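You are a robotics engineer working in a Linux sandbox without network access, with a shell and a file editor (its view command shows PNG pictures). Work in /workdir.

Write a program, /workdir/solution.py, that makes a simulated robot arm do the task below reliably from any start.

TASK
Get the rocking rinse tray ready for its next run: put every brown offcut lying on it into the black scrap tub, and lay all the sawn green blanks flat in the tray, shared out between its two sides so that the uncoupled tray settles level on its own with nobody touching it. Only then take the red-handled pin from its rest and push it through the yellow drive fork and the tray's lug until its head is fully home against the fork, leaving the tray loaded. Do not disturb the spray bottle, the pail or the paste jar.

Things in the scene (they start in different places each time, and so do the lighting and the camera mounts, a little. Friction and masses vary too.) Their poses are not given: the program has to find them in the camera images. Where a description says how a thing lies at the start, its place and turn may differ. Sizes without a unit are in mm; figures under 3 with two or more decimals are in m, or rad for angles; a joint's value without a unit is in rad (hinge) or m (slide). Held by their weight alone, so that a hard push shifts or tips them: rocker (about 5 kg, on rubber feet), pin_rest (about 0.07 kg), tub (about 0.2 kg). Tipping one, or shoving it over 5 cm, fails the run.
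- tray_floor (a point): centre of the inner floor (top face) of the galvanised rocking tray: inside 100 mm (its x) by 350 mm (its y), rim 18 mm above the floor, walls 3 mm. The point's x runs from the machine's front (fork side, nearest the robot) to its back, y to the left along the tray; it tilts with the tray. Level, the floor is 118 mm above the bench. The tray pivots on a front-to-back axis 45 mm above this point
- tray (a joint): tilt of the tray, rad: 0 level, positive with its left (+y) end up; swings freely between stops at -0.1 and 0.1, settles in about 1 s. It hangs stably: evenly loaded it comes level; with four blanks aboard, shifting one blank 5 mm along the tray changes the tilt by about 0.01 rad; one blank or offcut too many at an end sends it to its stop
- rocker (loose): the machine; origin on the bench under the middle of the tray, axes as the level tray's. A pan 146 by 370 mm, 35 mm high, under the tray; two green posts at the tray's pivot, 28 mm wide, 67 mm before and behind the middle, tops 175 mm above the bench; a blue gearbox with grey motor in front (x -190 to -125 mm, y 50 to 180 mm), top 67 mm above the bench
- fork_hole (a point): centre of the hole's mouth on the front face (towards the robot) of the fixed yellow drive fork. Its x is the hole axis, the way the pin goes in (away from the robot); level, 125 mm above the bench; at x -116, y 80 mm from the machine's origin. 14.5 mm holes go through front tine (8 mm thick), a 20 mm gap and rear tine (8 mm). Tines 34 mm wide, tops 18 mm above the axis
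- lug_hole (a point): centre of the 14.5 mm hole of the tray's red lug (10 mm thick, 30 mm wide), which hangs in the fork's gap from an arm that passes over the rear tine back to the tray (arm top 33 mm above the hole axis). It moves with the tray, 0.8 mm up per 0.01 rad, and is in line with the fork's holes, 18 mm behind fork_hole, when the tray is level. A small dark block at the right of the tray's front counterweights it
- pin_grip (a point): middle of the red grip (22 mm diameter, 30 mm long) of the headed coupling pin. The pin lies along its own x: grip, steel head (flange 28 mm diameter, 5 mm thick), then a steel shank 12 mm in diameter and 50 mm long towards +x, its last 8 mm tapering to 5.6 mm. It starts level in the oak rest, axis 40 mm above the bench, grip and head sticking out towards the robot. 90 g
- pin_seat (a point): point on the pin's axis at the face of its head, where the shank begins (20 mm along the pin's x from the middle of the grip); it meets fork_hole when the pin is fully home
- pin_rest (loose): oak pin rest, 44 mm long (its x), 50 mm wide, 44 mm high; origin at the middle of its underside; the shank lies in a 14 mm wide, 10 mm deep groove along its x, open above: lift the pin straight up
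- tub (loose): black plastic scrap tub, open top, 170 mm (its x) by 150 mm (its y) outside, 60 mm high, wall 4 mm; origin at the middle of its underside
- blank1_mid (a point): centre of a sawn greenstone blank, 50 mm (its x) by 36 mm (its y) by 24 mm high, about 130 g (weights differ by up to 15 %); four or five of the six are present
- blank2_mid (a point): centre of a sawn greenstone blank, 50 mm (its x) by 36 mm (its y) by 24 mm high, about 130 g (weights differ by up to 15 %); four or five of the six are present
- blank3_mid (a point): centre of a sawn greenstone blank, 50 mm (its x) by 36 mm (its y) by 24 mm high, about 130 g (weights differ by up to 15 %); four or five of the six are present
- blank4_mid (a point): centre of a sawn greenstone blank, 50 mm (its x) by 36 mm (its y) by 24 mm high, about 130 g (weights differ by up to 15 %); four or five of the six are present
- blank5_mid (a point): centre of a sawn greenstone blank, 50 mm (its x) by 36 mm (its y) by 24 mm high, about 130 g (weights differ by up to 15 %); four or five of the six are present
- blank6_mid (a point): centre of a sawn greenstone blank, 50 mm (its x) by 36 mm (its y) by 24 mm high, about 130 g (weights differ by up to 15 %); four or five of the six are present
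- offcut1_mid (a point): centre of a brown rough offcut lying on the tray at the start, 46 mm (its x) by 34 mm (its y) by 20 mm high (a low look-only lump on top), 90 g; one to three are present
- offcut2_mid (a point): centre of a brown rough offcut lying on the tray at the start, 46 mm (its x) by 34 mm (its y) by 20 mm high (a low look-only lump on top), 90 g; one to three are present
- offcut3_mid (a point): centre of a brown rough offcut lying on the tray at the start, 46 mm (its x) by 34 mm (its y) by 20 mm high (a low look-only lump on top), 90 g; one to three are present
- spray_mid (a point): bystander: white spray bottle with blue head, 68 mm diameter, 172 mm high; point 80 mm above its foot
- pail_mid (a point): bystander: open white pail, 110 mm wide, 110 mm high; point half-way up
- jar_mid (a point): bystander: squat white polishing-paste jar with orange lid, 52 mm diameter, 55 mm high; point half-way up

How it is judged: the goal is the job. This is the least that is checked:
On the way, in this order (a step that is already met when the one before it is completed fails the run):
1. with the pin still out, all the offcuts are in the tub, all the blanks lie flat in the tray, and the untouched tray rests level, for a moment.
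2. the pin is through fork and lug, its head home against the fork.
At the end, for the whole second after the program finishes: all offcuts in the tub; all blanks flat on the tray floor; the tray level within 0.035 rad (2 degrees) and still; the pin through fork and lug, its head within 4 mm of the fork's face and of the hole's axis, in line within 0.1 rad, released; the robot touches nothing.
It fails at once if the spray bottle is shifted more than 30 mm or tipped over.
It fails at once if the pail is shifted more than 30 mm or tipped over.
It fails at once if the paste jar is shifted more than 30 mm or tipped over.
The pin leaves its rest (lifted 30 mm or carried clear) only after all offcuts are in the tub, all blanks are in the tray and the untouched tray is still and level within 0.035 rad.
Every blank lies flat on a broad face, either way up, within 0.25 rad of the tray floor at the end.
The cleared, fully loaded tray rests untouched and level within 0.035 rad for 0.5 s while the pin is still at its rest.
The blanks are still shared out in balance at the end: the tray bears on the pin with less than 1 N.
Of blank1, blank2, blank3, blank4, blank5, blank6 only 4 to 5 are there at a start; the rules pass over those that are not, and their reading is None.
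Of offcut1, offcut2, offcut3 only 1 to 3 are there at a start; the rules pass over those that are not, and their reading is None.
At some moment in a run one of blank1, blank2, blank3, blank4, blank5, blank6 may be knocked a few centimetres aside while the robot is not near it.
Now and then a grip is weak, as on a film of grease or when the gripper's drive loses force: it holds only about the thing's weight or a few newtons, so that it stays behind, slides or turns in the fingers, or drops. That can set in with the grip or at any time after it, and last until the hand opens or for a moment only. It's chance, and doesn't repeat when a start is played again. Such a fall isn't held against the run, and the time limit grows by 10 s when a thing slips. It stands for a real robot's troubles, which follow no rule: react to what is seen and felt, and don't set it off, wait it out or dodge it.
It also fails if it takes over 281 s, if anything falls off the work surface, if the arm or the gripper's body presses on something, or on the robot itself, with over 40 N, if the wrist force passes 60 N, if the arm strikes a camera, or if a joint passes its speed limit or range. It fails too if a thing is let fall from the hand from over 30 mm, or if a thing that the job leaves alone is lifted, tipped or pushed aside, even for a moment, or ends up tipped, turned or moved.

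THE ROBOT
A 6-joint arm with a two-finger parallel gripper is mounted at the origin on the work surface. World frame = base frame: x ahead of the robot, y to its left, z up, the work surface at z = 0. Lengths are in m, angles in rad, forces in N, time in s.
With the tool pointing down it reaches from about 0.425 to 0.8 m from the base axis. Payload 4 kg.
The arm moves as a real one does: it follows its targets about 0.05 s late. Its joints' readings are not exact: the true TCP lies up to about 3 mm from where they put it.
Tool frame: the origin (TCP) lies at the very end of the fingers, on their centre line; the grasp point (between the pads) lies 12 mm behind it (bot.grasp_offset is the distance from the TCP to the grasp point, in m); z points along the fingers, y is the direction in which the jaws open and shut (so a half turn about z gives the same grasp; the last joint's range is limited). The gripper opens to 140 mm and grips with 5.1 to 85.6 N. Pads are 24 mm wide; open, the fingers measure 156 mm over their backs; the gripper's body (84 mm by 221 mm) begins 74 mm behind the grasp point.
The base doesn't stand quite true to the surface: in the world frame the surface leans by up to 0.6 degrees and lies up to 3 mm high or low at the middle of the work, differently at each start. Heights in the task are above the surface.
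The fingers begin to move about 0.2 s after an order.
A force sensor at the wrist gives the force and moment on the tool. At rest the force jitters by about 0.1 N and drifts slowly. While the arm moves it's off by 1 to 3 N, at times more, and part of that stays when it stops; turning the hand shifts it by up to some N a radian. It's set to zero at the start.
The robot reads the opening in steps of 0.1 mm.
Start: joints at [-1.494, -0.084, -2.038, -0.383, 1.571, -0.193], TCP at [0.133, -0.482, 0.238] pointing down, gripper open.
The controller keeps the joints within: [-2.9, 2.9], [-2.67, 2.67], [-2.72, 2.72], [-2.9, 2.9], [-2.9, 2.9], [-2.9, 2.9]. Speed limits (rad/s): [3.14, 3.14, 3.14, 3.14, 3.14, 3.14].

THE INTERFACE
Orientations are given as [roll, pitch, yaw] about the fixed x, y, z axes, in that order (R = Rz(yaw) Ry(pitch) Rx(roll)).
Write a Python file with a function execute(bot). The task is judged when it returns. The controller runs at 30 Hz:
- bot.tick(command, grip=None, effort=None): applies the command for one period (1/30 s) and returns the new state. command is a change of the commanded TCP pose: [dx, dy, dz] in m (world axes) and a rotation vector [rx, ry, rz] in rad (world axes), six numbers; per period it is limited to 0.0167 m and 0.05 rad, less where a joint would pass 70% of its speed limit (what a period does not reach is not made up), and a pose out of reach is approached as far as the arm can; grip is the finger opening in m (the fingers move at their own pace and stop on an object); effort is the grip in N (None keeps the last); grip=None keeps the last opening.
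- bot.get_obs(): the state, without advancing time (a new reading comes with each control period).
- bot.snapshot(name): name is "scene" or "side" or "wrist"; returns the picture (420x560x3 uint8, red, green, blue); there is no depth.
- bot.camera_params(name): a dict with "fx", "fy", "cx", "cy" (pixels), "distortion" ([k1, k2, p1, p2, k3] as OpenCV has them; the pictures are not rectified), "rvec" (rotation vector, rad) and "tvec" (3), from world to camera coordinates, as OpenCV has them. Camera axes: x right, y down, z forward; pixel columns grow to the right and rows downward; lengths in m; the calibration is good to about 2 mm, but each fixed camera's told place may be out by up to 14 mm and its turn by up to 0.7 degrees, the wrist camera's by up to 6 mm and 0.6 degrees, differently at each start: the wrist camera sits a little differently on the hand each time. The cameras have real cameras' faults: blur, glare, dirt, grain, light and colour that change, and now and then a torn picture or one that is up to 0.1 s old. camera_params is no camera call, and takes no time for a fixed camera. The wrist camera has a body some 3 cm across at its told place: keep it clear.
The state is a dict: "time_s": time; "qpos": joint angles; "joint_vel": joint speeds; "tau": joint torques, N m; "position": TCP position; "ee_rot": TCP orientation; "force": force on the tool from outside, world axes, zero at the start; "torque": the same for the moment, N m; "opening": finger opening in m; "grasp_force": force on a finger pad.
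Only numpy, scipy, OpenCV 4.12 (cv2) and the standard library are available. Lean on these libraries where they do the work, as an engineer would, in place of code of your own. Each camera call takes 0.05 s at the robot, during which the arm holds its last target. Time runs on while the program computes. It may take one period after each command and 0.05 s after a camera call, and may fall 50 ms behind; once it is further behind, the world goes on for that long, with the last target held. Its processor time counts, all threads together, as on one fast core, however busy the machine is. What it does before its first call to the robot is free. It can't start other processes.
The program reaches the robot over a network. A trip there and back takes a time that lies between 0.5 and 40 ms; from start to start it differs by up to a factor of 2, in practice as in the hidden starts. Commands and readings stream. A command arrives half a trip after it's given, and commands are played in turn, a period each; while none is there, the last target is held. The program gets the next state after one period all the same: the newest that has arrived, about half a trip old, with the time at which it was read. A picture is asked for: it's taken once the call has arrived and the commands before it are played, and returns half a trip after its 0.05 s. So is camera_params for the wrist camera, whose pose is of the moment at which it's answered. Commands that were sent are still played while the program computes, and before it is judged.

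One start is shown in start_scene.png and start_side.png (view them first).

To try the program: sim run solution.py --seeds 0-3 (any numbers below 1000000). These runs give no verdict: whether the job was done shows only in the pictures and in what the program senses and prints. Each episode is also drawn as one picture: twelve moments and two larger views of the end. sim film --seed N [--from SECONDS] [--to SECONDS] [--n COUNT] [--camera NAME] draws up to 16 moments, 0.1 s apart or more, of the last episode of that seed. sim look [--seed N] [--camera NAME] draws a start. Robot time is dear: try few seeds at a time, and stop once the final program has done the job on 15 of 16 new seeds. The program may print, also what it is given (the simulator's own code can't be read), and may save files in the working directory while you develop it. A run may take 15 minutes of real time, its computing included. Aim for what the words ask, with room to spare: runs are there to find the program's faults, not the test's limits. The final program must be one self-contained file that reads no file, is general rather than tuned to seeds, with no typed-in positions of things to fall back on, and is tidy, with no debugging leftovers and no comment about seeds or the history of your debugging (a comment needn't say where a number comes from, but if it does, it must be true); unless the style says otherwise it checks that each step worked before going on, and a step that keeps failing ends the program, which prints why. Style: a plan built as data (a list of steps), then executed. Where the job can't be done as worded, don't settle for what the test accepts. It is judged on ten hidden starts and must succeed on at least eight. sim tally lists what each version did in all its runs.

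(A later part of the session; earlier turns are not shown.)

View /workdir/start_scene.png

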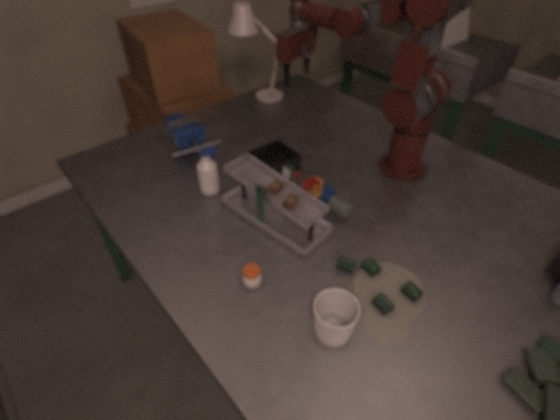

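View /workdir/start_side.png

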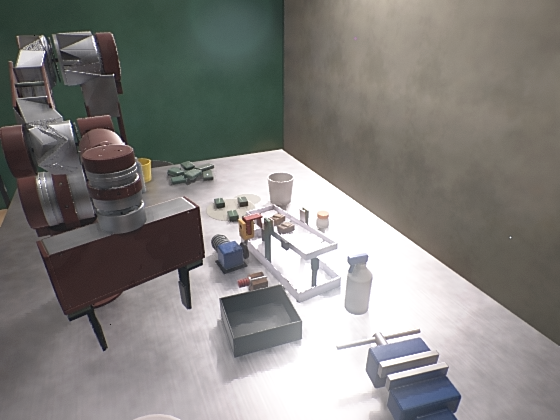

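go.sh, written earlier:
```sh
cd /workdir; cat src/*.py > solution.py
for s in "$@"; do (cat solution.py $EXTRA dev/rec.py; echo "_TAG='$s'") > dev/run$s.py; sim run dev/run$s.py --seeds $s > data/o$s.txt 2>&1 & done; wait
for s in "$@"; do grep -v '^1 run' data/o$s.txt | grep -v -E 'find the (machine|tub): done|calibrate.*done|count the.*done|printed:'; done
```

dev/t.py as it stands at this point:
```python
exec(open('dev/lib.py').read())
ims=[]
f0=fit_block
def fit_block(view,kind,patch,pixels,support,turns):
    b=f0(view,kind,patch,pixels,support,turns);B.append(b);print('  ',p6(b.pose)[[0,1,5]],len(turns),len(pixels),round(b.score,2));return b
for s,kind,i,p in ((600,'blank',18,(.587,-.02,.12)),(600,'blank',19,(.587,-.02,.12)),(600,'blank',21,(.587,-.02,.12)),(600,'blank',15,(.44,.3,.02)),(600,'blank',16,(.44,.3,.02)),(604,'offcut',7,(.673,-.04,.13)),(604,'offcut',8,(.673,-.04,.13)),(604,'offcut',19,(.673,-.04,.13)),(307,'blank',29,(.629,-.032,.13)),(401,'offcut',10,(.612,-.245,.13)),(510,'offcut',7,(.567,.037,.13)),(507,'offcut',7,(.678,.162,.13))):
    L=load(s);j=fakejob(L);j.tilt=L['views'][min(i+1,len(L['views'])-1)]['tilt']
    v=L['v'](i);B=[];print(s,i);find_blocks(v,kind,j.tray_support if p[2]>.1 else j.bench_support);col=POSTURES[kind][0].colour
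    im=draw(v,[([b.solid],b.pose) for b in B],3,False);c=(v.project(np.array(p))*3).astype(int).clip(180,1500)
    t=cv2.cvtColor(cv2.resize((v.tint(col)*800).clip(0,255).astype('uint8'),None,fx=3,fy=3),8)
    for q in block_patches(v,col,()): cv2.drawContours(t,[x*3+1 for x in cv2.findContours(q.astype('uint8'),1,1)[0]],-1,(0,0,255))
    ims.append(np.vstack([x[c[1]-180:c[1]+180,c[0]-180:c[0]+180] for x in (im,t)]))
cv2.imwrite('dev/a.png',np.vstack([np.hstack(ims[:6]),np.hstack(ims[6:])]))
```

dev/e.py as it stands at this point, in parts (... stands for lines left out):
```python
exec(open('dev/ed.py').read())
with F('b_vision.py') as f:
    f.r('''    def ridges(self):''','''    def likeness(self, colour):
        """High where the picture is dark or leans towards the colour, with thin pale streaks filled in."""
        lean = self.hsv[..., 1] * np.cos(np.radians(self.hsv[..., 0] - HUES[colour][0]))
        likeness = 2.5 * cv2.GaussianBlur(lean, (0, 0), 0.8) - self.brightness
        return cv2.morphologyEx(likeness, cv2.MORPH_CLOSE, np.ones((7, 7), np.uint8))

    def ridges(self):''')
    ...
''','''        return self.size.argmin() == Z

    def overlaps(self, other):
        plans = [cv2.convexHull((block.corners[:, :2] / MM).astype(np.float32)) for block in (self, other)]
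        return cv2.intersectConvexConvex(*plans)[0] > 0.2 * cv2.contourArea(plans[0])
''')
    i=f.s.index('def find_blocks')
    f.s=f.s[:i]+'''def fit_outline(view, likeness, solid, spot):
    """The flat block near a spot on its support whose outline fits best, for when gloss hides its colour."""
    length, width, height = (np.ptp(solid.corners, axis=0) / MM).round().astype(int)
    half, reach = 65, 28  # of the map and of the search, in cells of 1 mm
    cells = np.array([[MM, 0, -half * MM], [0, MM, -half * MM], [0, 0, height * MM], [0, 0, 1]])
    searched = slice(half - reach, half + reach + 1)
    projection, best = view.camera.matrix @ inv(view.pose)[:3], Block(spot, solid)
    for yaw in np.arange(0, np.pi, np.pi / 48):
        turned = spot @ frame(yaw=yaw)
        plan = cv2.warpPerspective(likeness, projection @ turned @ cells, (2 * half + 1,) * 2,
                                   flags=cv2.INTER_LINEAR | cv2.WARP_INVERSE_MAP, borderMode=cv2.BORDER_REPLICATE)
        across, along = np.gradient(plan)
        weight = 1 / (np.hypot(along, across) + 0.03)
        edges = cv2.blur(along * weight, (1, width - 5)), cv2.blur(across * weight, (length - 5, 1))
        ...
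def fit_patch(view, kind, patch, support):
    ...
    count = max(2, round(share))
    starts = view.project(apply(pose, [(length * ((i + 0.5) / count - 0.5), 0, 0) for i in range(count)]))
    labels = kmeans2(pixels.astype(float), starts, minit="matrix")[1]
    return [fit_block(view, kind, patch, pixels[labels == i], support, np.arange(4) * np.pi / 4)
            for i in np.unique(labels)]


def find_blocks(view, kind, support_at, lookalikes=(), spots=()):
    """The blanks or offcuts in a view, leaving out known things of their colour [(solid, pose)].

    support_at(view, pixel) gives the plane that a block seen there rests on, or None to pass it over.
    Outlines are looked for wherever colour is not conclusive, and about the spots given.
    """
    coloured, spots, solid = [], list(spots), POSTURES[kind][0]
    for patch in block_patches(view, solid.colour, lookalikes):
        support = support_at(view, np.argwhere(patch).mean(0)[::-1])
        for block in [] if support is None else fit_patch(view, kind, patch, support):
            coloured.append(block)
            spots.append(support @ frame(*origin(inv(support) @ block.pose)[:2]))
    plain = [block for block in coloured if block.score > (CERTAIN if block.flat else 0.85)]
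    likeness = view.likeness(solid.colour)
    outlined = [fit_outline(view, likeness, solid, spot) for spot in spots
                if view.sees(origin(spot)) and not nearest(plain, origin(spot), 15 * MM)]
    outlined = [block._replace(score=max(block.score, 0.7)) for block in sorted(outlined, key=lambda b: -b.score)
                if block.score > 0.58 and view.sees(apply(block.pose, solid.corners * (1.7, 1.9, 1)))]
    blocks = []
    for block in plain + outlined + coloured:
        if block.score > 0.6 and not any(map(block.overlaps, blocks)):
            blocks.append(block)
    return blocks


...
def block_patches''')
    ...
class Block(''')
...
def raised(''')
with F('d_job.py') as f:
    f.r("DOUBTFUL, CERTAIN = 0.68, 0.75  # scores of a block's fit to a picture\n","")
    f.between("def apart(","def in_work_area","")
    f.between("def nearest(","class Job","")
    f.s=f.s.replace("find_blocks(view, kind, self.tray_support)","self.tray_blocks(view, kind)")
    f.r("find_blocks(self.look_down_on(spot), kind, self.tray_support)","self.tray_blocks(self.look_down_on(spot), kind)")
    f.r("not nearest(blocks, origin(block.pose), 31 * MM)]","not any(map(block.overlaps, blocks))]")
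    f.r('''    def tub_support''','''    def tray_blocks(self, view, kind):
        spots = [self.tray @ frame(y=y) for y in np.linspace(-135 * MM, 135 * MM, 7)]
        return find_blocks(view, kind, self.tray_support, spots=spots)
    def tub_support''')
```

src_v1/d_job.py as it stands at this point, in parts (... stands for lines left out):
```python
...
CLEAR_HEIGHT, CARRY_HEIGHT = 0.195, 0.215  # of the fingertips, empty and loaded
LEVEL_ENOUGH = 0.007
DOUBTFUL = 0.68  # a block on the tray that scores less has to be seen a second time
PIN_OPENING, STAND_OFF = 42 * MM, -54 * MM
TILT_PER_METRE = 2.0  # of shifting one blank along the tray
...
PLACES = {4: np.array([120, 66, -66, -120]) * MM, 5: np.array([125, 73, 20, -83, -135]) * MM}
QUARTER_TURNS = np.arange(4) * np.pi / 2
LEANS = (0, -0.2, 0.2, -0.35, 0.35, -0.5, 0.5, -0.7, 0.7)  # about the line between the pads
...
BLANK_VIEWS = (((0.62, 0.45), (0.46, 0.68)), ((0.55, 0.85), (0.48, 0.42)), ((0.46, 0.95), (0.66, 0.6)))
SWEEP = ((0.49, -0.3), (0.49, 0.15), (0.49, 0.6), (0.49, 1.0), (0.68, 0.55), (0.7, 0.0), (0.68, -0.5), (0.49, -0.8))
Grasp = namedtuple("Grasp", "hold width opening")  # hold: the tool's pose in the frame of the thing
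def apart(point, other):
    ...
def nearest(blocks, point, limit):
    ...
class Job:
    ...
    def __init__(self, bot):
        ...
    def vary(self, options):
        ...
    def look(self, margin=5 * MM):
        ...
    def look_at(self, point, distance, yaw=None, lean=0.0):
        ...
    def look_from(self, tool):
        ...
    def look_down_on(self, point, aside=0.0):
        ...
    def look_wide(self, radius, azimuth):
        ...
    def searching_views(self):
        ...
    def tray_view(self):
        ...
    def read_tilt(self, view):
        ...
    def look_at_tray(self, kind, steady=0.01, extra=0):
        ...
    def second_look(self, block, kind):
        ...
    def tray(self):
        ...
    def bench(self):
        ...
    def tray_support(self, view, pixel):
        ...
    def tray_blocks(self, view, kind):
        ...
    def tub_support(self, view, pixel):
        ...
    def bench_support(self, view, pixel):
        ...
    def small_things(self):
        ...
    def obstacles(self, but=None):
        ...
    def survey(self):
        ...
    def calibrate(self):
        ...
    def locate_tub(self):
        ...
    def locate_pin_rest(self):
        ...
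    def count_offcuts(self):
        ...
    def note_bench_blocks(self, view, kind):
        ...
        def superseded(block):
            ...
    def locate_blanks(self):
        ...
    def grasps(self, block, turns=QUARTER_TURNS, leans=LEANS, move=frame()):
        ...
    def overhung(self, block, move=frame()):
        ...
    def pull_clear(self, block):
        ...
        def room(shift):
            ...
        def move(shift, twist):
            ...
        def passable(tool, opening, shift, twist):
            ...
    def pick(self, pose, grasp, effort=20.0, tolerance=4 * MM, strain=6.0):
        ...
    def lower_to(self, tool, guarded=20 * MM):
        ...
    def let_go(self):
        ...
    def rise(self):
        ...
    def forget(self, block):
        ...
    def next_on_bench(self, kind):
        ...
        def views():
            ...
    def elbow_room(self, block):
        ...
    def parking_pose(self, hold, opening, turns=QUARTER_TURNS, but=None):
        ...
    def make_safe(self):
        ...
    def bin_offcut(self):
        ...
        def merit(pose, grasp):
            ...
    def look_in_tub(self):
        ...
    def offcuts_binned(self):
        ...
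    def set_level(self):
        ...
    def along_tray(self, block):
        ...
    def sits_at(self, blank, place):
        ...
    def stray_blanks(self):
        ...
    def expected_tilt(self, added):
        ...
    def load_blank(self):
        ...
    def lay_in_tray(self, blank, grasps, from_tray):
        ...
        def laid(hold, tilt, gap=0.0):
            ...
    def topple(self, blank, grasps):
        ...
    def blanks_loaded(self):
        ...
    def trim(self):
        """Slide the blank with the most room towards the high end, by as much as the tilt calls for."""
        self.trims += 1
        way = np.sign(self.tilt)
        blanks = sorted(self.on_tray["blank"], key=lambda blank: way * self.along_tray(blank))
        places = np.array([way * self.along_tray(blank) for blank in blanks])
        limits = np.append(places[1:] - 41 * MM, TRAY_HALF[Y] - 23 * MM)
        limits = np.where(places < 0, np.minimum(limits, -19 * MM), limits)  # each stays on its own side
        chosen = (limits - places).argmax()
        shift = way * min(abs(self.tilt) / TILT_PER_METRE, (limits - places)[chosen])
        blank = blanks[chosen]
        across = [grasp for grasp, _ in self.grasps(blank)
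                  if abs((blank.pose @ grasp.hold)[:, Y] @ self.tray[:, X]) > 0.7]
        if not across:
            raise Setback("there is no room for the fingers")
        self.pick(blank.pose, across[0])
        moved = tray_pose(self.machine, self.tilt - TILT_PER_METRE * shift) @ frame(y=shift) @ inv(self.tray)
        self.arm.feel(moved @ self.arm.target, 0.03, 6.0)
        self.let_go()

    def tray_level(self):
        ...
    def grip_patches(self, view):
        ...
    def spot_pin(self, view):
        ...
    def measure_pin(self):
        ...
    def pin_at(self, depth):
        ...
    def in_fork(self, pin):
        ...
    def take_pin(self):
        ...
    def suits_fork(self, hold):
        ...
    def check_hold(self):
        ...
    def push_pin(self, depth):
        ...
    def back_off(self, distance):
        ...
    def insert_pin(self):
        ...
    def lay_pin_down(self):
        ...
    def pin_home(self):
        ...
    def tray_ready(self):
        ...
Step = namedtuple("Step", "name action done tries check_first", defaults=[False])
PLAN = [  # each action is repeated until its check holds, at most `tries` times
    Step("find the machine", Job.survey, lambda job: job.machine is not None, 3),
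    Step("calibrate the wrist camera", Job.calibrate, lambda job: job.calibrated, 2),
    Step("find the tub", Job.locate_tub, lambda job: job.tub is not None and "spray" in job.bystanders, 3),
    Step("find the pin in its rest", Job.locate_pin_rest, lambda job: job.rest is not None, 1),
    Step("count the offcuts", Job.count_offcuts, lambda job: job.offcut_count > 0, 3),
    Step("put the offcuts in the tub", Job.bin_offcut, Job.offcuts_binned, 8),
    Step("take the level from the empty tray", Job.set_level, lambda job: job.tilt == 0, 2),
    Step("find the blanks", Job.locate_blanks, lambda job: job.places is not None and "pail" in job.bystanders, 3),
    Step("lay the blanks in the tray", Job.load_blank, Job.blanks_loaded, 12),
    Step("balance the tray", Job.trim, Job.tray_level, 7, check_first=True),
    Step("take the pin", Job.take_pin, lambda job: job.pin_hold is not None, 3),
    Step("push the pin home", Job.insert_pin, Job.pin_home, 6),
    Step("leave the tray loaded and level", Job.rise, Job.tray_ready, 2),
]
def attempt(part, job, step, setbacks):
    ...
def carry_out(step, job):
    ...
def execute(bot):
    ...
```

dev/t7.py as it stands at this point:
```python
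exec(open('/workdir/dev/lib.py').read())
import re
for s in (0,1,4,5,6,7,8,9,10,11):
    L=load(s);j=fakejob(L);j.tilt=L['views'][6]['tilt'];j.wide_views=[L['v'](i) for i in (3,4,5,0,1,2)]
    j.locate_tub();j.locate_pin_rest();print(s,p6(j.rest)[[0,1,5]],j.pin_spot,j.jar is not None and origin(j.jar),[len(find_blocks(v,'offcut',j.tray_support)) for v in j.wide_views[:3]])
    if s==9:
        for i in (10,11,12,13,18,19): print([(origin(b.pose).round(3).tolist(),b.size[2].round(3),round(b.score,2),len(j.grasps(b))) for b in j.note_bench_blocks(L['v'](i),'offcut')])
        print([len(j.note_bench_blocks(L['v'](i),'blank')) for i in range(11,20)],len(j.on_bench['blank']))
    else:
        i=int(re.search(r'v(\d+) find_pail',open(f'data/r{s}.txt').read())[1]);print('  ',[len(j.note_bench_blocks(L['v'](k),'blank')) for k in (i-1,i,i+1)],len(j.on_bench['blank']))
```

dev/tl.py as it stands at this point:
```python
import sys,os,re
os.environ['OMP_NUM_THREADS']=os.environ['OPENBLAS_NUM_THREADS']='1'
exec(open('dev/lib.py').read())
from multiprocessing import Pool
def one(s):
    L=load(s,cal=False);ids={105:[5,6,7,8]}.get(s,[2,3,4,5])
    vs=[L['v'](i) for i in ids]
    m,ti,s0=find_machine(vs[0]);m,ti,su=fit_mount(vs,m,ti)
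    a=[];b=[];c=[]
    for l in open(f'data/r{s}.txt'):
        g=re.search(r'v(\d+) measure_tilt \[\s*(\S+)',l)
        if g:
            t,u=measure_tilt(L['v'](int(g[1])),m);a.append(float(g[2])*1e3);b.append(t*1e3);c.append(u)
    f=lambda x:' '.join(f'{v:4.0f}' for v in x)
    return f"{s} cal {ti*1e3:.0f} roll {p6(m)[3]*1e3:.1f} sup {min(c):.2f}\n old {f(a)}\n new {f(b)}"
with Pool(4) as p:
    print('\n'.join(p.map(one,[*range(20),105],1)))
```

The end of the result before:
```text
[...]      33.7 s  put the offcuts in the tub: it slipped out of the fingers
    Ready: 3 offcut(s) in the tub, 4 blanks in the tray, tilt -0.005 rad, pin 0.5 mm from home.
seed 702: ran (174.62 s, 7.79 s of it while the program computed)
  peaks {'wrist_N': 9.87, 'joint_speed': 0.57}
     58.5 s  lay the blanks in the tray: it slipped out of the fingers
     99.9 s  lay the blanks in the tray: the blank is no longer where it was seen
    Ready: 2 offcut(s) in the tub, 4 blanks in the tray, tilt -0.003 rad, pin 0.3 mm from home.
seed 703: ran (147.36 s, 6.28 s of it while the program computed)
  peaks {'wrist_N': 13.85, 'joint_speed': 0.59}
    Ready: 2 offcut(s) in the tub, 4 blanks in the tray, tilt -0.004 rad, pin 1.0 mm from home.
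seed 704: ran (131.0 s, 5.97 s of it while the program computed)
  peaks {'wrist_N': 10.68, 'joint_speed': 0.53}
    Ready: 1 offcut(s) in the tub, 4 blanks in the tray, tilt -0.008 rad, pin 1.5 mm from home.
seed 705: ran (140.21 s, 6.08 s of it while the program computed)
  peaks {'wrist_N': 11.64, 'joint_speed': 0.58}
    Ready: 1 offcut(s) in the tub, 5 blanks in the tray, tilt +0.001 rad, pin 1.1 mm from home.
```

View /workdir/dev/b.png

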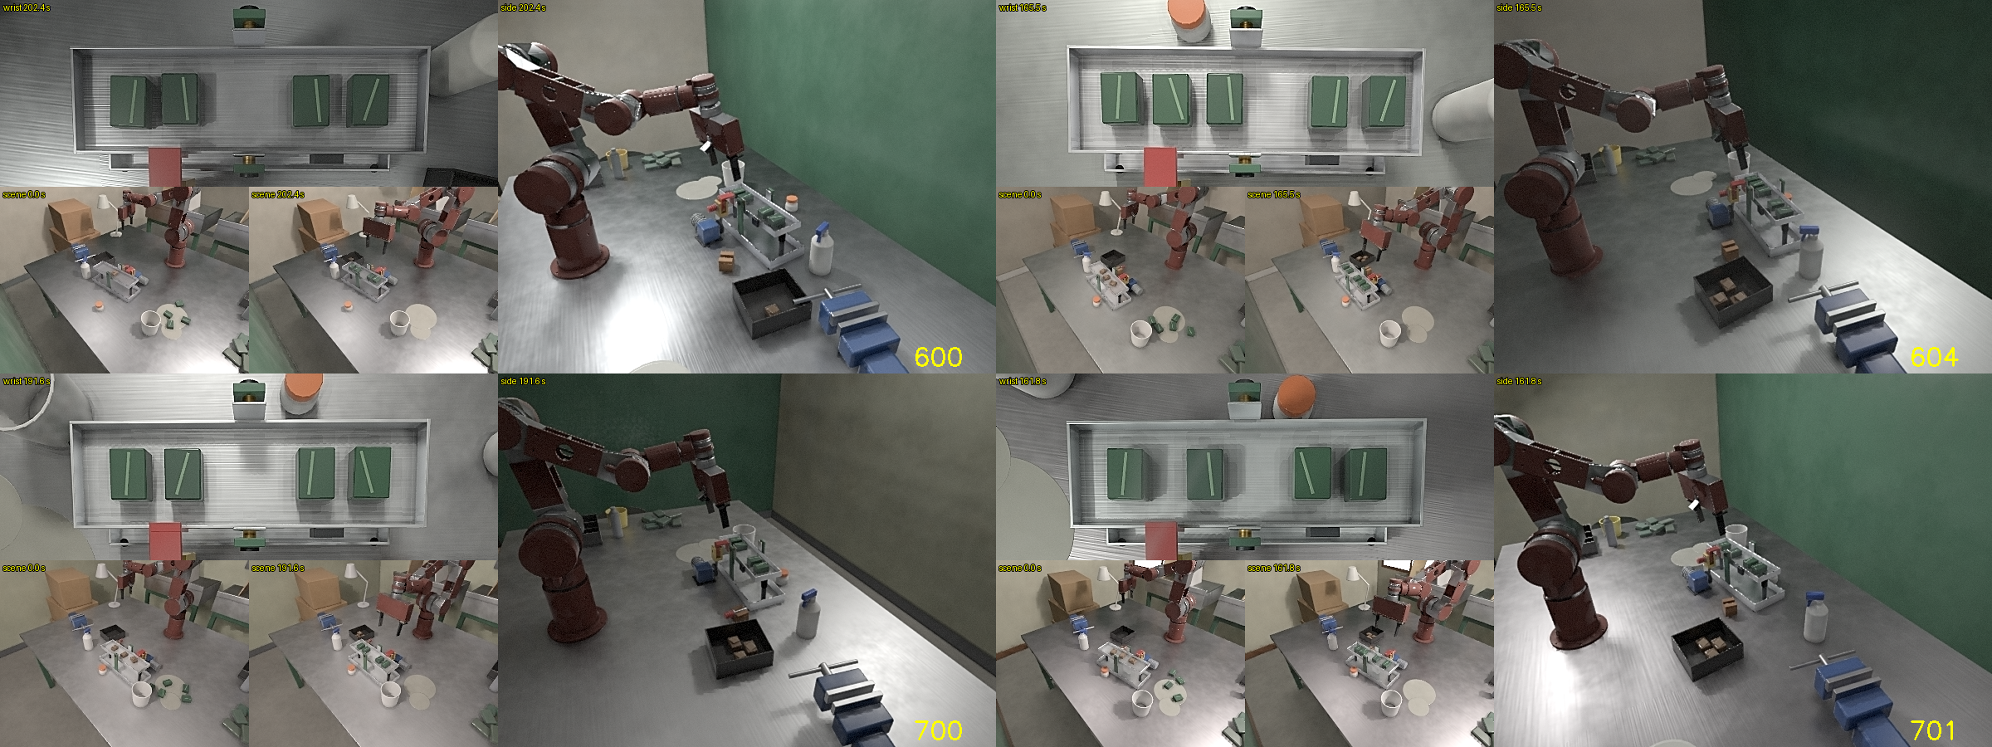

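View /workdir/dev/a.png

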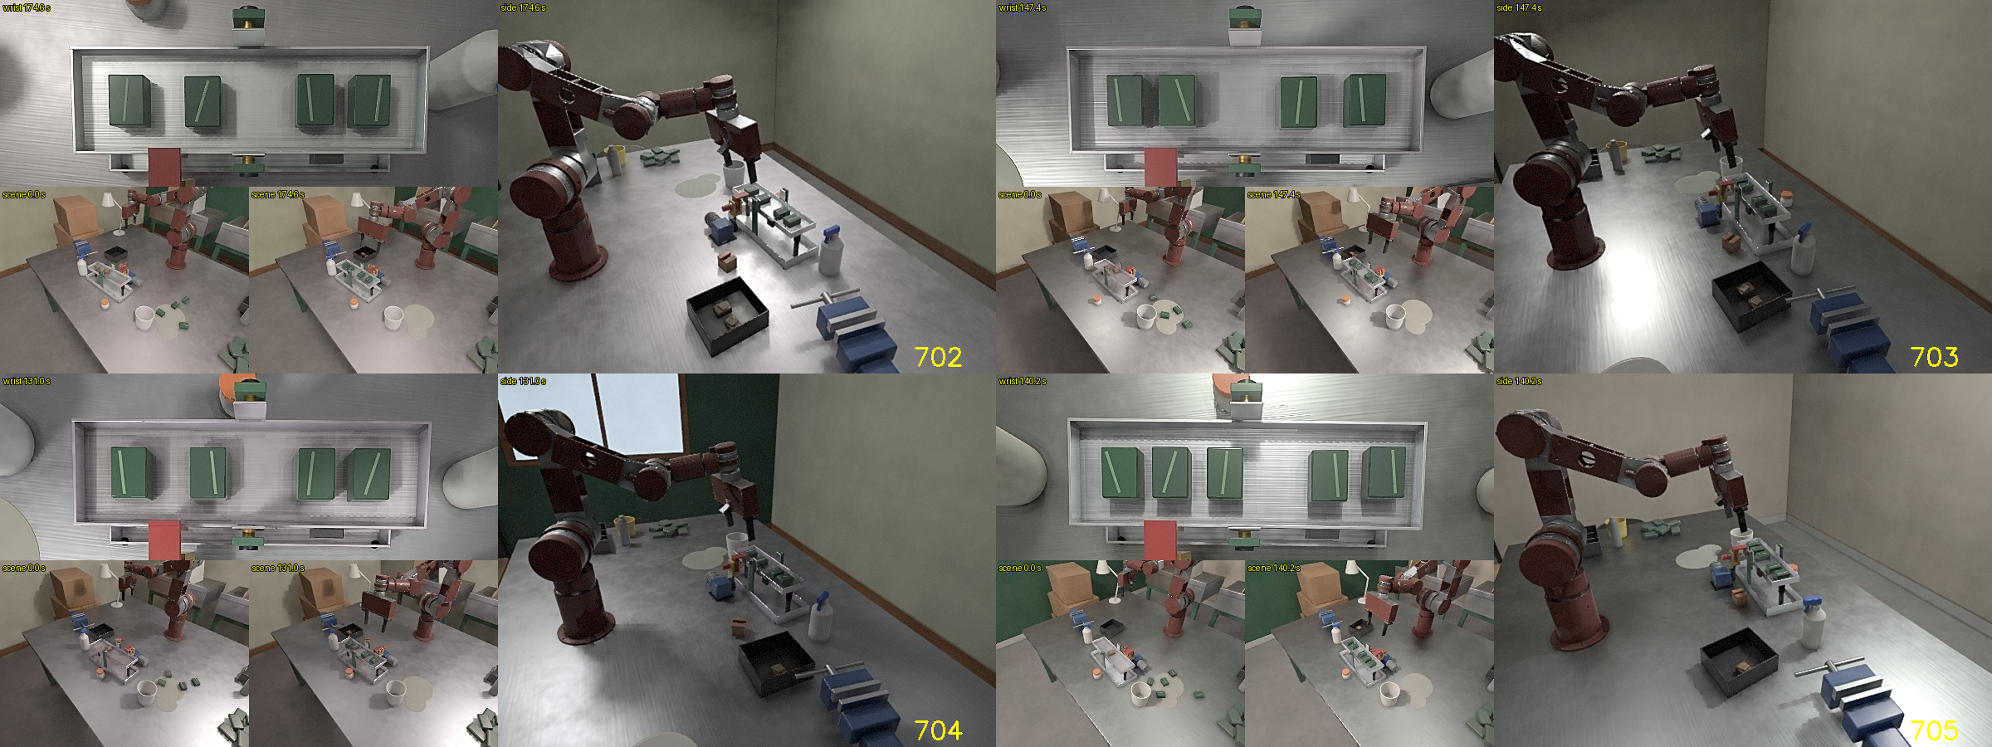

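```bash
cd /workdir && f(){ cp $(sim film --seed $1 --from $2 --to $3 --n $4 --camera $5 | sed 's/picture: //') dev/$6.png; }; f 700 86.5 90 8 wrist c1; f 700 125 156 16 wrist c2; f 600 86 128 16 wrist c3; python3 -c "
import cv2,numpy as np
cv2.imwrite('dev/a.png',np.vstack([cv2.imread(f'dev/c{i}.png') for i in (1,2)]))"; grep -E 'fit_mount|pail' data/r600.txt
```

View /workdir/dev/a.png

View /workdir/dev/c3.png

```text
  13.0 v5 fit_mount (array([ 0.5938, -0.1364, -0.0008, -0.0047, -0.0037,  0.114 ]), 0.0006, 0.67)
  37.2 v15 find_pail (array([0.7005, 0.2975, 0.1077]), 1.52)
  37.2 v15 find_pail (array([0.7009, 0.2979, 0.1077]), 0.72)
```

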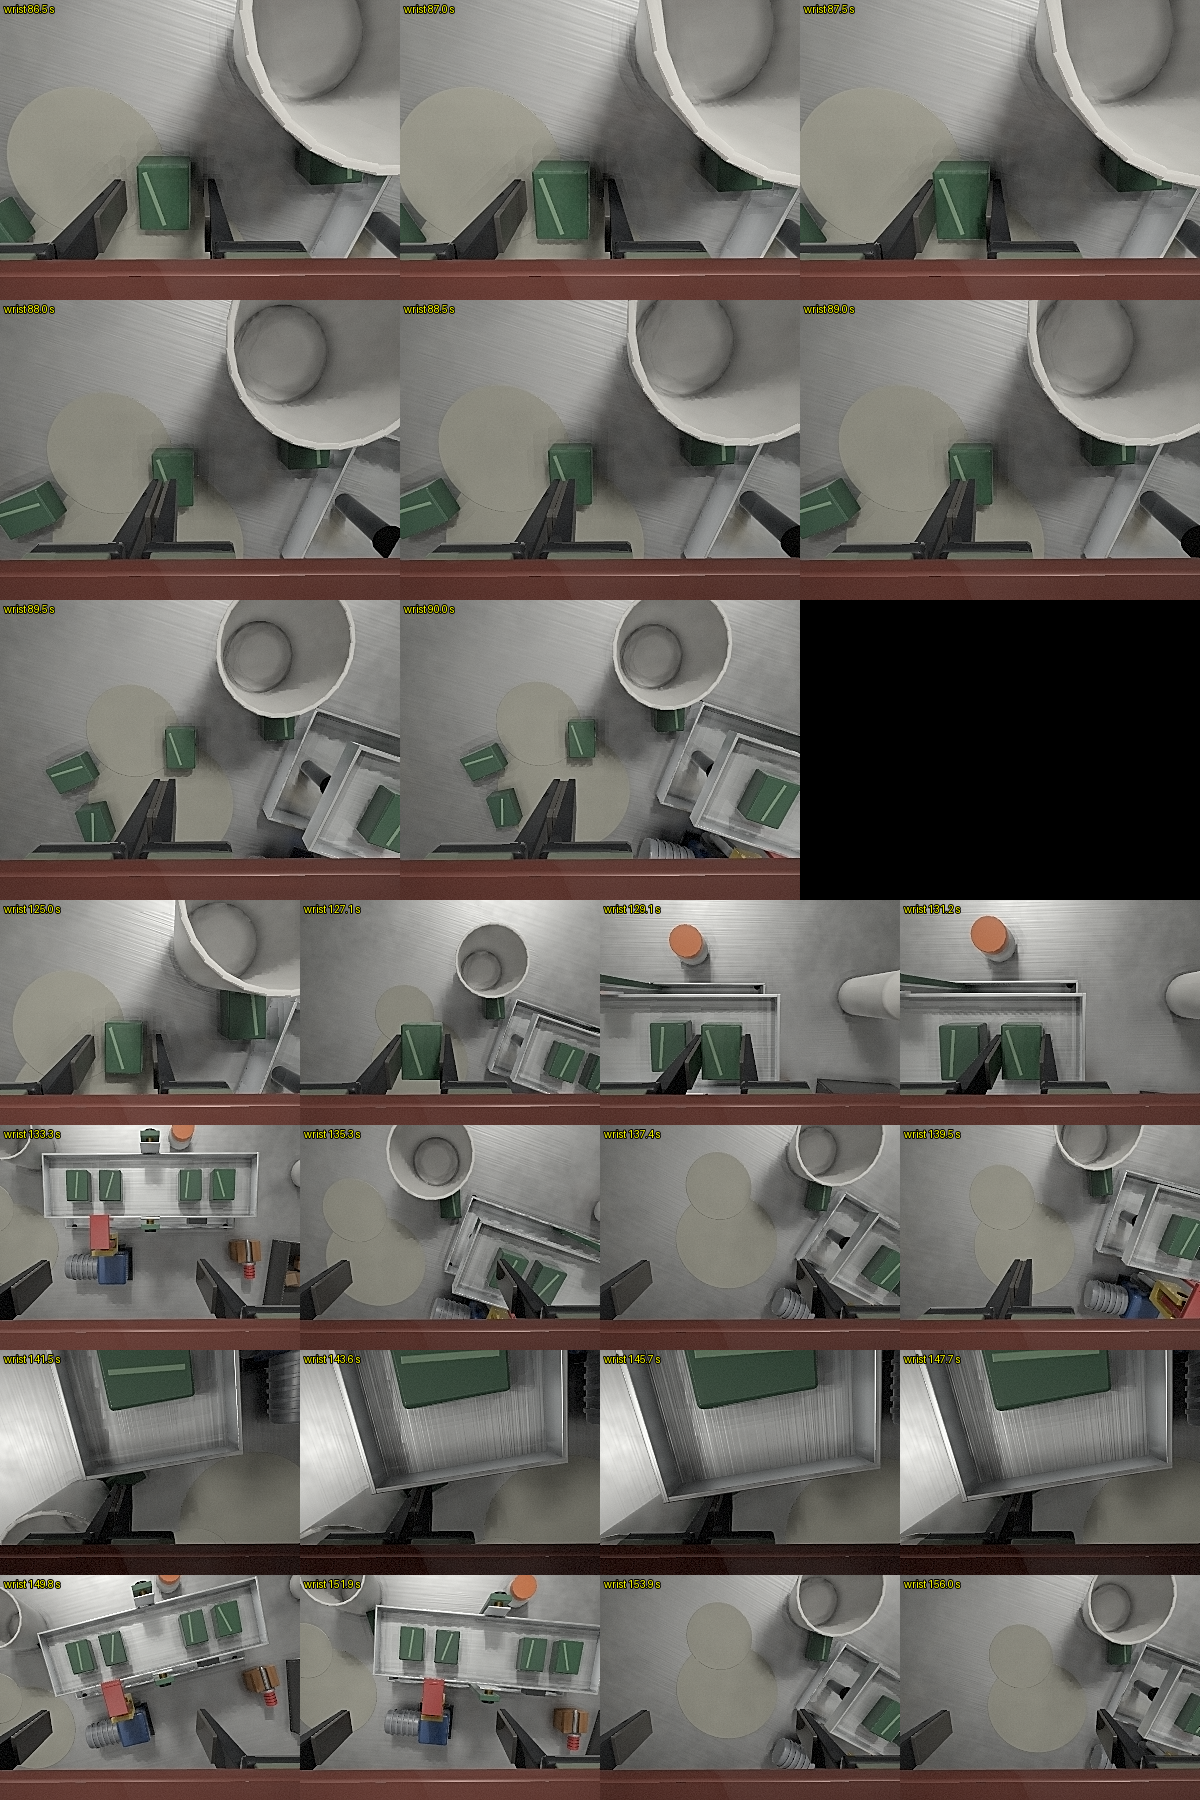

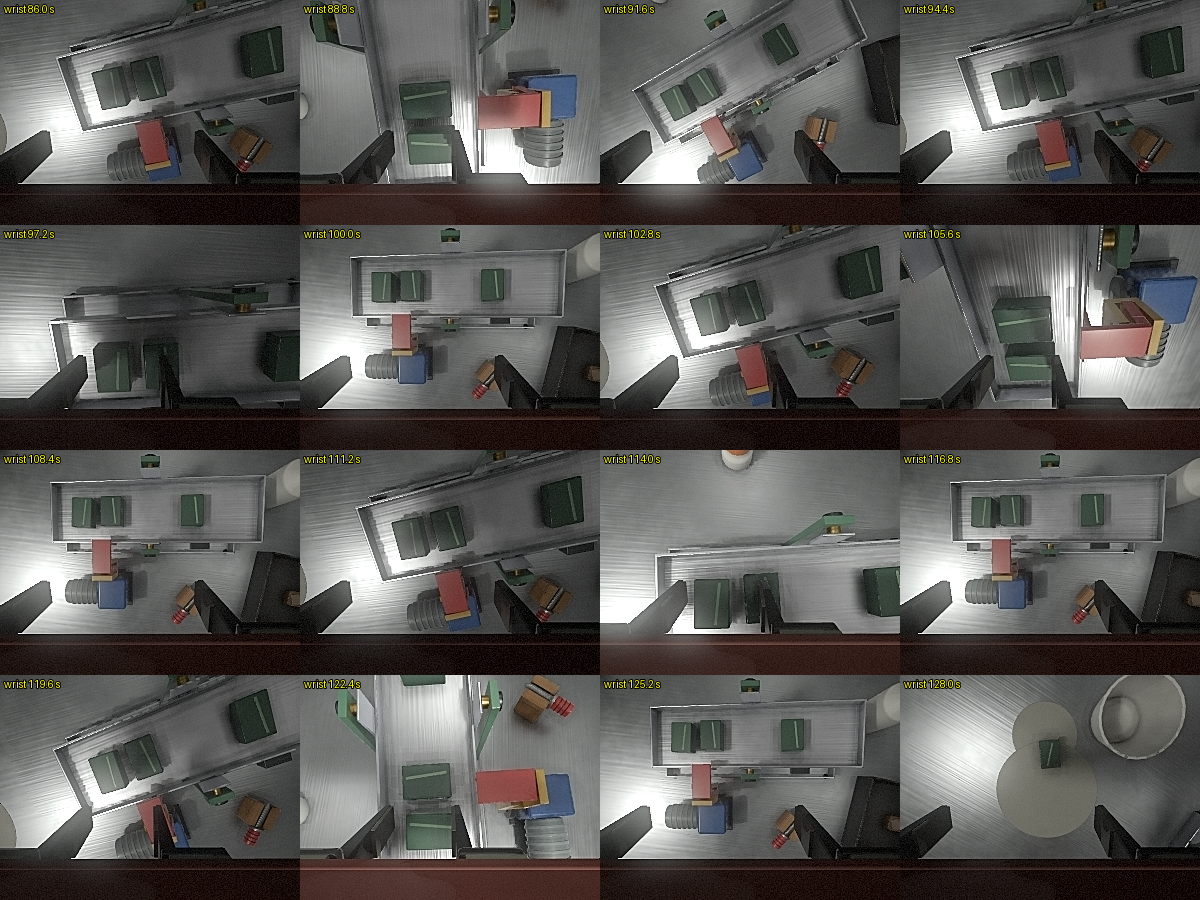

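```bash
cd /workdir && cp dev/short.py dev/s2.py; echo 'PLAN=PLAN[:8]+[PLAN[8]._replace(tries=4)]' >> dev/s2.py; cp dev/short.py dev/s3.py; cat >> dev/s3.py <<'E'
def _l(j):
    p=apply(j.machine,(.035,.23,.012))
    for a in (0,.12,-.12): j.note_bench_blocks(j.look_down_on(p,a),'blank')
    j.pin_gap=0
PLAN=PLAN[:5]+[PLAN[7],Step('l',_l,lambda j:True,1)]
E
(EXTRA=dev/s2.py bash dev/go.sh 600 & sleep 3; EXTRA=dev/s3.py bash dev/go.sh 700; wait) | grep -v done;  grep -E 'find_blocks|pick|pail|mount' data/r700.txt;grep -E 'find_blocks|pick' data/r600.txt | tail; cat > dev/t.py <<'E'
exec(open('dev/lib.py').read())
L=load(700);j=fakejob(L);n=len(L['views']);ims=[]
for i in range(n-5,n):
    v=L['v'](i);ims.append(draw(v,[([b.solid],b.pose) for b in find_blocks(v,'blank',j.bench_support)],1,False))
L=load(600);j=fakejob(L);j.tilt=-.1;n=len(L['views'])
for i in range(n-4,n):
    v=L['v'](i);ims.append(draw(v,[([b.solid],b.pose) for b in j.tray_blocks(v,'blank')],1,False))
cv2.imwrite('dev/a.png',np.vstack([np.hstack(ims[i:i+3]) for i in (0,3,6)]))
E
python3 dev/t.py
```

View /workdir/dev/a.png

```text
seed 700: ran (25.42 s, 1.94 s of it while the program computed)
  peaks (forces smoothed over 0.04 s; joint_speed as a share of its limit): {'wrist_N': 2.28, 'joint_speed': 0.55}
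    Ready: 3 offcut(s) in the tub, 0 blanks in the tray, tilt +0.024 rad, pin 0.0 mm from home.
seed 700 drawn, picture: /workdir/pics/film_145_700.png
seed 600: ran (94.82 s, 6.52 s of it while the program computed)
  peaks (forces smoothed over 0.04 s; joint_speed as a share of its limit): {'wrist_N': 6.31, 'joint_speed': 0.56}
     89.5 s  lay the blanks in the tray: the fingers met something on the way down
    Stopped: could not lay the blanks in the tray: the fingers met something on the way down.
seed 600 drawn, picture: /workdir/pics/film_144_600.png
  12.5 v5 fit_mount (array([ 0.6313,  0.0108, -0.    ,  0.0037, -0.0018, -0.0125]), 0.0231, 0.66)
  14.6 v7 find_blocks 626,-85 y-96 h20 s0.81 | 617,88 y77 h20 s0.86 | 627,12 y1 h20 s0.79
  18.2 v9 find_blocks 613,327 y313 h24 s0.83 | 544,445 y429 h24 s0.78 | 477,408 y392 h24 s0.81 | 526,303 y288 h24 s0.83 | 630,256 y242 h24 s0.70
  18.2 v9 find_blocks 523,304 y288 h24 s0.79 | 540,449 y433 h24 s0.83 | 614,325 y311 h24 s0.76 | 478,406 y390 h24 s0.82 | 631,257 y242 h24 s0.71
  18.2 v9 find_pail (array([0.7406, 0.2684, 0.1112]), 0.77)
  18.2 v9 find_pail (array([0.7402, 0.2693, 0.1112]), 0.56)
  20.5 v10 find_blocks 522,304 y289 h24 s0.84 | 540,450 y435 h24 s0.81 | 613,326 y312 h24 s0.94 | 630,257 y242 h24 s0.89
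  21.9 v11 find_blocks 527,303 y287 h24 s0.81 | 613,326 y312 h24 s0.80 | 539,449 y434 h24 s0.85 | 477,408 y392 h24 s0.79 | 630,257 y242 h24 s0.84
  24.1 v12 find_blocks 613,326 y311 h24 s0.86 | 630,256 y242 h24 s0.90
  55.0 v19 find_blocks 538,313 y466 h24 s0.89 | 591,365 y511 h24 s0.80 | 498,413 y569 h24 s0.70
55.0 pick [0.4982, 0.4131, 0.0009, -0.0052, -0.0031, 0.1963] 0.07 tilt -0.1
  67.7 v21 find_blocks 578,-24 y117 h24 s0.70 | 585,-72 y68 h24 s0.67
  69.5 v22 find_blocks 586,-71 y69 h24 s0.70 | 580,-22 y119 h24 s0.70
  71.7 v23 find_blocks 537,313 y466 h24 s0.93 | 590,366 y512 h24 s0.87
71.7 pick [0.5374, 0.3129, 0.0015, -0.0046, -0.0039, 0.0369] 0.07 tilt -0.1
  84.2 v25 find_blocks 600,-204 y-65 h24 s0.91 | 586,-29 y111 h24 s0.70 | 585,-72 y68 h24 s0.66
  86.0 v26 find_blocks 601,-203 y-65 h24 s0.90 | 586,-71 y69 h24 s0.70 | 579,-22 y119 h24 s0.70
86.0 pick [0.5866, -0.0299, 0.1104, 0.0105, -0.1044, -1.5229] 0.05600000000000001 tilt -0.1
  93.0 v28 find_blocks 600,-204 y-65 h24 s0.92 | 587,-29 y111 h24 s0.70 | 585,-72 y68 h24 s0.68
```

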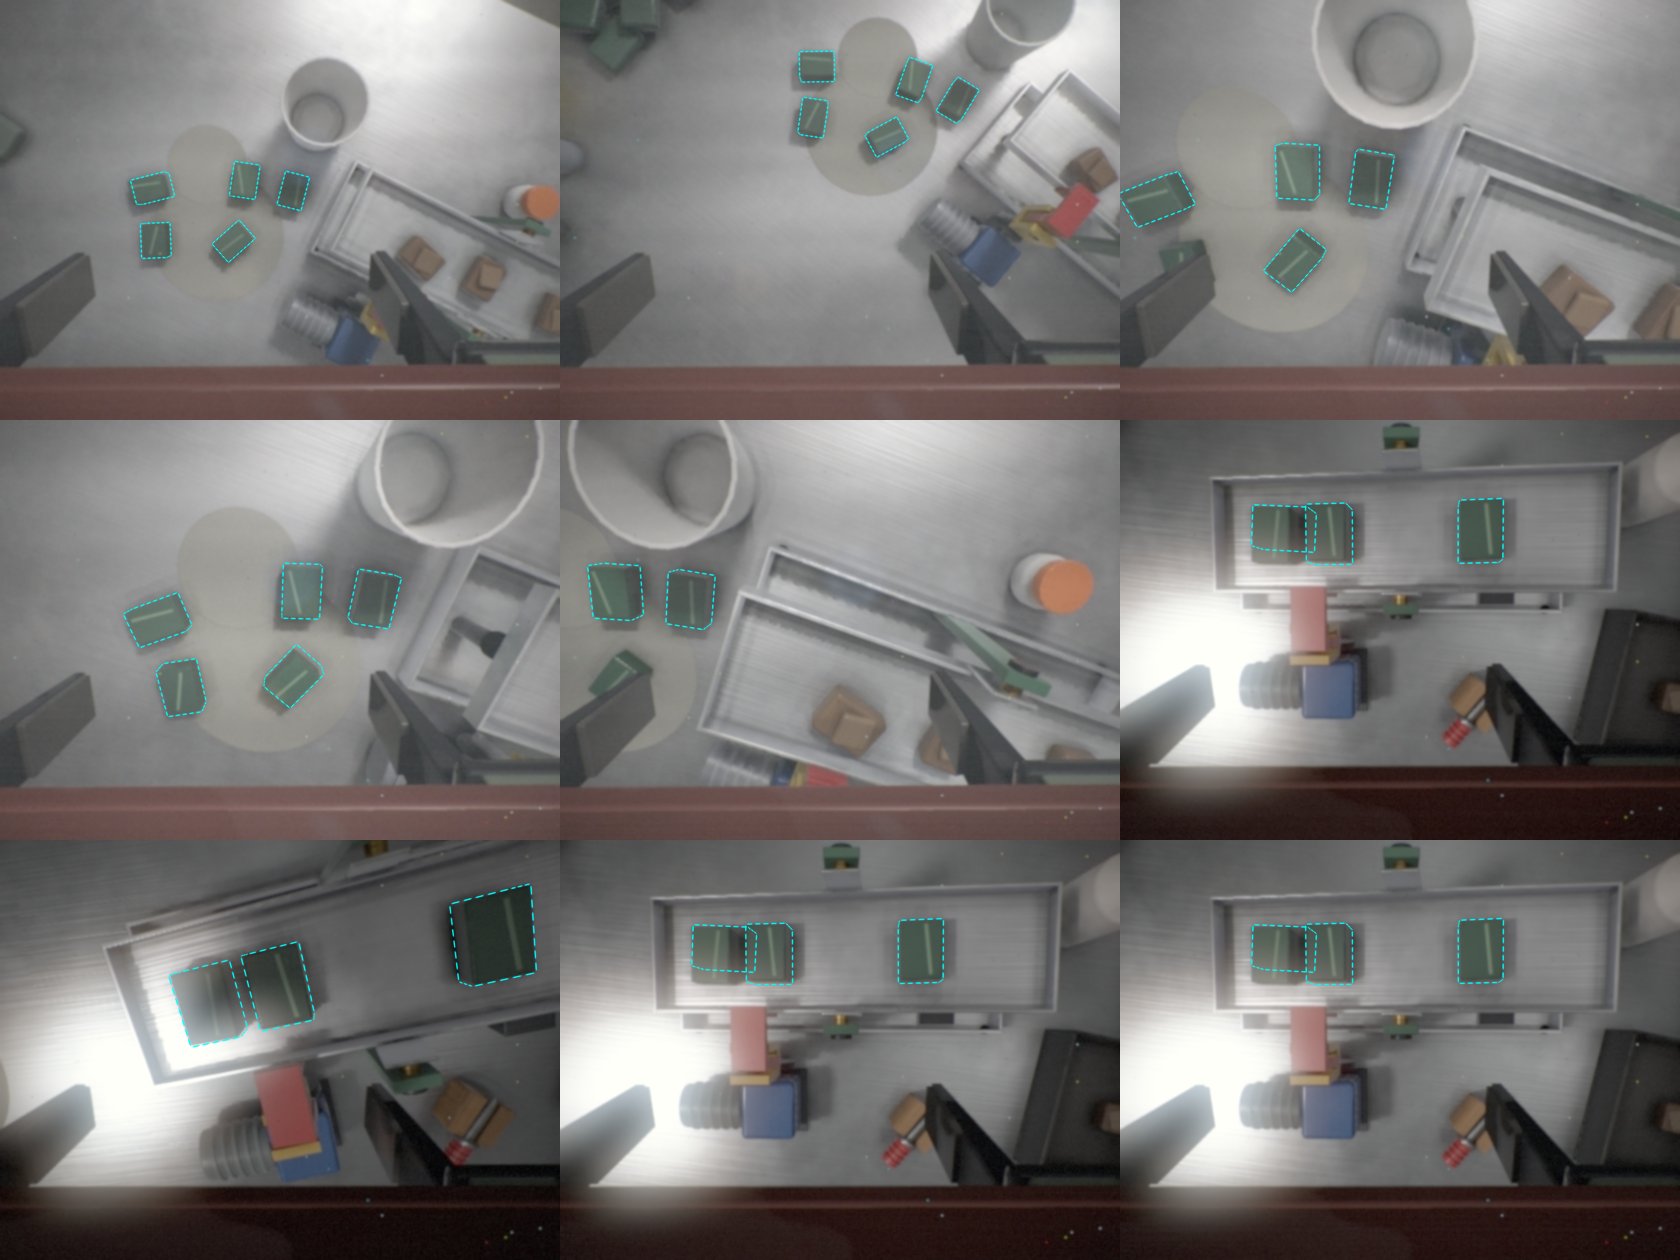

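```bash
cd /workdir && cat > dev/e.py <<'E'
exec(open('dev/ed.py').read())
with F('b_vision.py') as f:
    f.r("def fit_outline(view, likeness, solid, spot):","def fit_outline(view, likeness, solid, spot, reach=28, turn=np.pi / 2):")
    f.r("    half, reach = 65, 28  # of the map and of the search, in cells of 1 mm","    half = reach + 37  # both in the map's cells of 1 mm")
    f.r("for yaw in np.arange(0, np.pi, np.pi / 48):","for yaw in np.arange(-turn, turn + 0.01, 0.06):")
    f.r("lookalikes=(), spots=()):","lookalikes=(), spots=(), known=()):")
    f.r("and about the spots given.\n","and about the spots given.\n    Where a block is known to have lain (given as a spot turned its way), a fainter outline will do.\n")
    f.r('''    outlined = [block._replace''','''    confirmed = [fit_outline(view, likeness, solid, spot, reach=5, turn=0.12) for spot in known]
    outlined += [block._replace(score=block.score + 0.15) for block in confirmed if block.score > 0.48]
    outlined = [block._replace''')
with F('d_job.py') as f:
    f.r('''        return find_blocks(view, kind, self.tray_support, spots=spots)''','''        known = [self.tray @ frame(*origin(pose)[:2], yaw=heading(pose[:, X]))
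                 for pose in (inv(self.tray) @ block.pose for block in self.on_tray[kind] if block.flat)]
        return find_blocks(view, kind, self.tray_support, spots=spots, known=known)''')
    f.r('''        self.arm.feel(moved @ self.arm.target, 0.03, 6.0)
        self.let_go()
''','''        self.arm.feel(moved @ self.arm.target, 0.03, 6.0)
        self.let_go()
        blank.pose[:] = moved @ blank.pose
''')
E
python3 dev/e.py; cat > dev/t.py <<'E'
exec(open('dev/lib.py').read())
import re
L=load(600);j=fakejob(L);j.tilt=-.1;so=POSTURES['blank'][0]
j.on_tray['blank']=[Block(j.tray@frame(0,y,.012),so) for y in (.12,.066,-.066)]
for i in (21,25,26,28): print([(p6(inv(j.tray)@b.pose)[[0,1,5]],round(b.score,2)) for b in j.tray_blocks(L['v'](i),'blank')])
R=[];rng=np.random.default_rng(0)
for s in (600,401,400,2,3,307,305,111,4):
    L=load(s);j=fakejob(L)
    for l in open(f'data/r{s}.txt'):
        g=re.search(r'v(\d+) measure_tilt \[\s*(\S+)',l)
        if g and rng.random()<.4:
            j.tilt=float(g[2]);v=L['v'](int(g[1]));lk=v.likeness('green');B=j.tray_blocks(v,'blank')
            for b in B:
                r=[]
                for d in (0,.015,.025,.035):
                    a=rng.integers(8)*np.pi/4;sp=b.pose@frame(d*np.cos(a),d*np.sin(a),-.012);r.append(fit_outline(v,lk,so,sp,5,.12).score)
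                R.append(r)
print(len(R));print(np.percentile(R,[0,5,50,95,100],axis=0))
E
python3 dev/t.py; cp dev/short.py dev/s2.py; echo 'PLAN=PLAN[:8]+[PLAN[8]._replace(tries=6)]' >> dev/s2.py; EXTRA=dev/s2.py bash dev/go.sh 700;  grep -E 'find_blocks|pick|pail|mount' data/r700.txt | tail -28
```

```text
[(array([-0.0022,  0.1171, -0.06  ]), 0.79), (array([-0.0004,  0.0711, -0.12  ]), 0.7)]
[(array([-0.0007, -0.0653,  0.0111]), np.float64(0.91)), (array([-0.0022,  0.1171, -0.06  ]), 0.77), (array([-0.0007,  0.0711, -0.06  ]), 0.7)]
[(array([-0.0002, -0.0649,  0.0052]), np.float64(0.9)), (array([-0.   ,  0.069, -0.   ]), 0.85), (array([-0.001,  0.119, -0.   ]), 0.84)]
[(array([-0.0006, -0.0654,  0.0132]), np.float64(0.92)), (array([-0.0022,  0.1171, -0.06  ]), 0.75), (array([-0.0008,  0.0683,  3.1385]), np.float64(0.68))]
211
[[0.4071 0.     0.     0.    ]
 [0.5306 0.151  0.0437 0.0208]
 [0.7523 0.2934 0.2183 0.1514]
 [0.862  0.4776 0.371  0.3192]
 [0.8791 0.6512 0.4269 0.4619]]
seed 700: ran (154.05 s, 9.19 s of it while the program computed)
  peaks (forces smoothed over 0.04 s; joint_speed as a share of its limit): {'wrist_N': 6.95, 'joint_speed': 0.63}
     12.4 s  find the pin in its rest: done
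     19.0 s  put the offcuts in the tub: it slipped out of the fingers
     40.6 s  put the offcuts in the tub: it slipped out of the fingers
     72.3 s  put the offcuts in the tub: done
     72.3 s  take the level from the empty tray: done
     76.3 s  find the blanks: done
    142.0 s  lay the blanks in the tray: there is no room for the fingers
    149.1 s  lay the blanks in the tray: there is no room for the fingers
    Stopped: could not lay the blanks in the tray: there is no room for the fingers.
seed 700 drawn, picture: /workdir/pics/film_146_700.png
  69.7 v18 find_blocks 428,-377 y-373 h20 s0.83 | 470,-347 y-344 h20 s0.75 | 434,-312 y-309 h20 s0.67
  72.3 v20 find_blocks 
  76.3 v22 find_blocks 544,444 y432 h24 s0.80 | 614,329 y317 h24 s0.78 | 526,303 y291 h24 s0.84 | 477,408 y394 h24 s0.83
  76.3 v22 find_blocks 523,304 y291 h24 s0.79 | 540,448 y436 h24 s0.82 | 614,325 y314 h24 s0.78 | 478,406 y393 h24 s0.84
  76.3 v22 find_pail (array([0.7395, 0.2685, 0.1118]), 0.79)
  76.3 v22 find_pail (array([0.7401, 0.2691, 0.1118]), 0.56)
  78.2 v23 find_blocks 613,325 y314 h24 s0.88 | 523,304 y292 h24 s0.87 | 541,448 y436 h24 s0.89 | 478,408 y394 h24 s0.83 | 682,225 y214 h24 s0.72
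78.2 pick [0.5235, 0.3043, 0.0062, 0.0067, 0.0008, -0.3904] 0.05600000000000001 tilt 0.0
  90.0 v25 find_blocks 632,125 y118 h24 s0.85
  92.0 v26 find_blocks 612,326 y328 h24 s0.78 | 540,449 y450 h24 s0.84 | 477,408 y408 h24 s0.78
92.0 pick [0.6133, 0.3236, 0.0081, 0.0039, -0.1945, -1.2341] 0.07 tilt -0.1
 105.2 v28 find_blocks 632,125 y118 h24 s0.83 | 631,73 y66 h24 s0.91
 107.5 v29 find_blocks 477,408 y408 h24 s0.87 | 540,449 y450 h24 s0.91
107.5 pick [0.4772, 0.4079, 0.0068, 0.0049, -0.0046, 0.4949] 0.05600000000000001 tilt -0.1
 118.5 v31 find_blocks 632,125 y119 h24 s0.84 | 631,73 y66 h24 s0.90 | 629,-59 y-66 h24 s0.88
 120.8 v32 find_blocks 540,450 y450 h24 s0.90
120.8 pick [0.5402, 0.4497, 0.0072, 0.0055, 0.0038, -0.8717] 0.05600000000000001 tilt -0.1
 134.2 v34 find_blocks 628,-110 y-120 h24 s0.92 | 629,-56 y-66 h24 s0.90 | 632,129 y119 h24 s0.90 | 631,77 y66 h24 s0.89
 138.1 v36 find_blocks 680,225 y214 h24 s0.70
 138.1 v36 find_blocks 
 138.1 v36 find_pail (array([0.7403, 0.2683, 0.1118]), 0.51)
 138.1 v36 find_pail (array([0.7412, 0.2677, 0.1118]), 0.44)
 140.2 v37 find_blocks 
 142.0 v38 find_blocks 680,225 y214 h24 s0.70
 145.3 v40 find_blocks 628,-110 y-120 h24 s0.95 | 632,129 y119 h24 s0.89 | 629,-56 y-66 h24 s0.91 | 631,77 y66 h24 s0.90
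 147.2 v41 find_blocks 
 149.1 v42 find_blocks 681,224 y213 h24 s0.70
 152.3 v44 find_blocks 628,-110 y-120 h24 s0.93 | 632,129 y119 h24 s0.91 | 629,-56 y-66 h24 s0.91 | 631,77 y66 h24 s0.91
```

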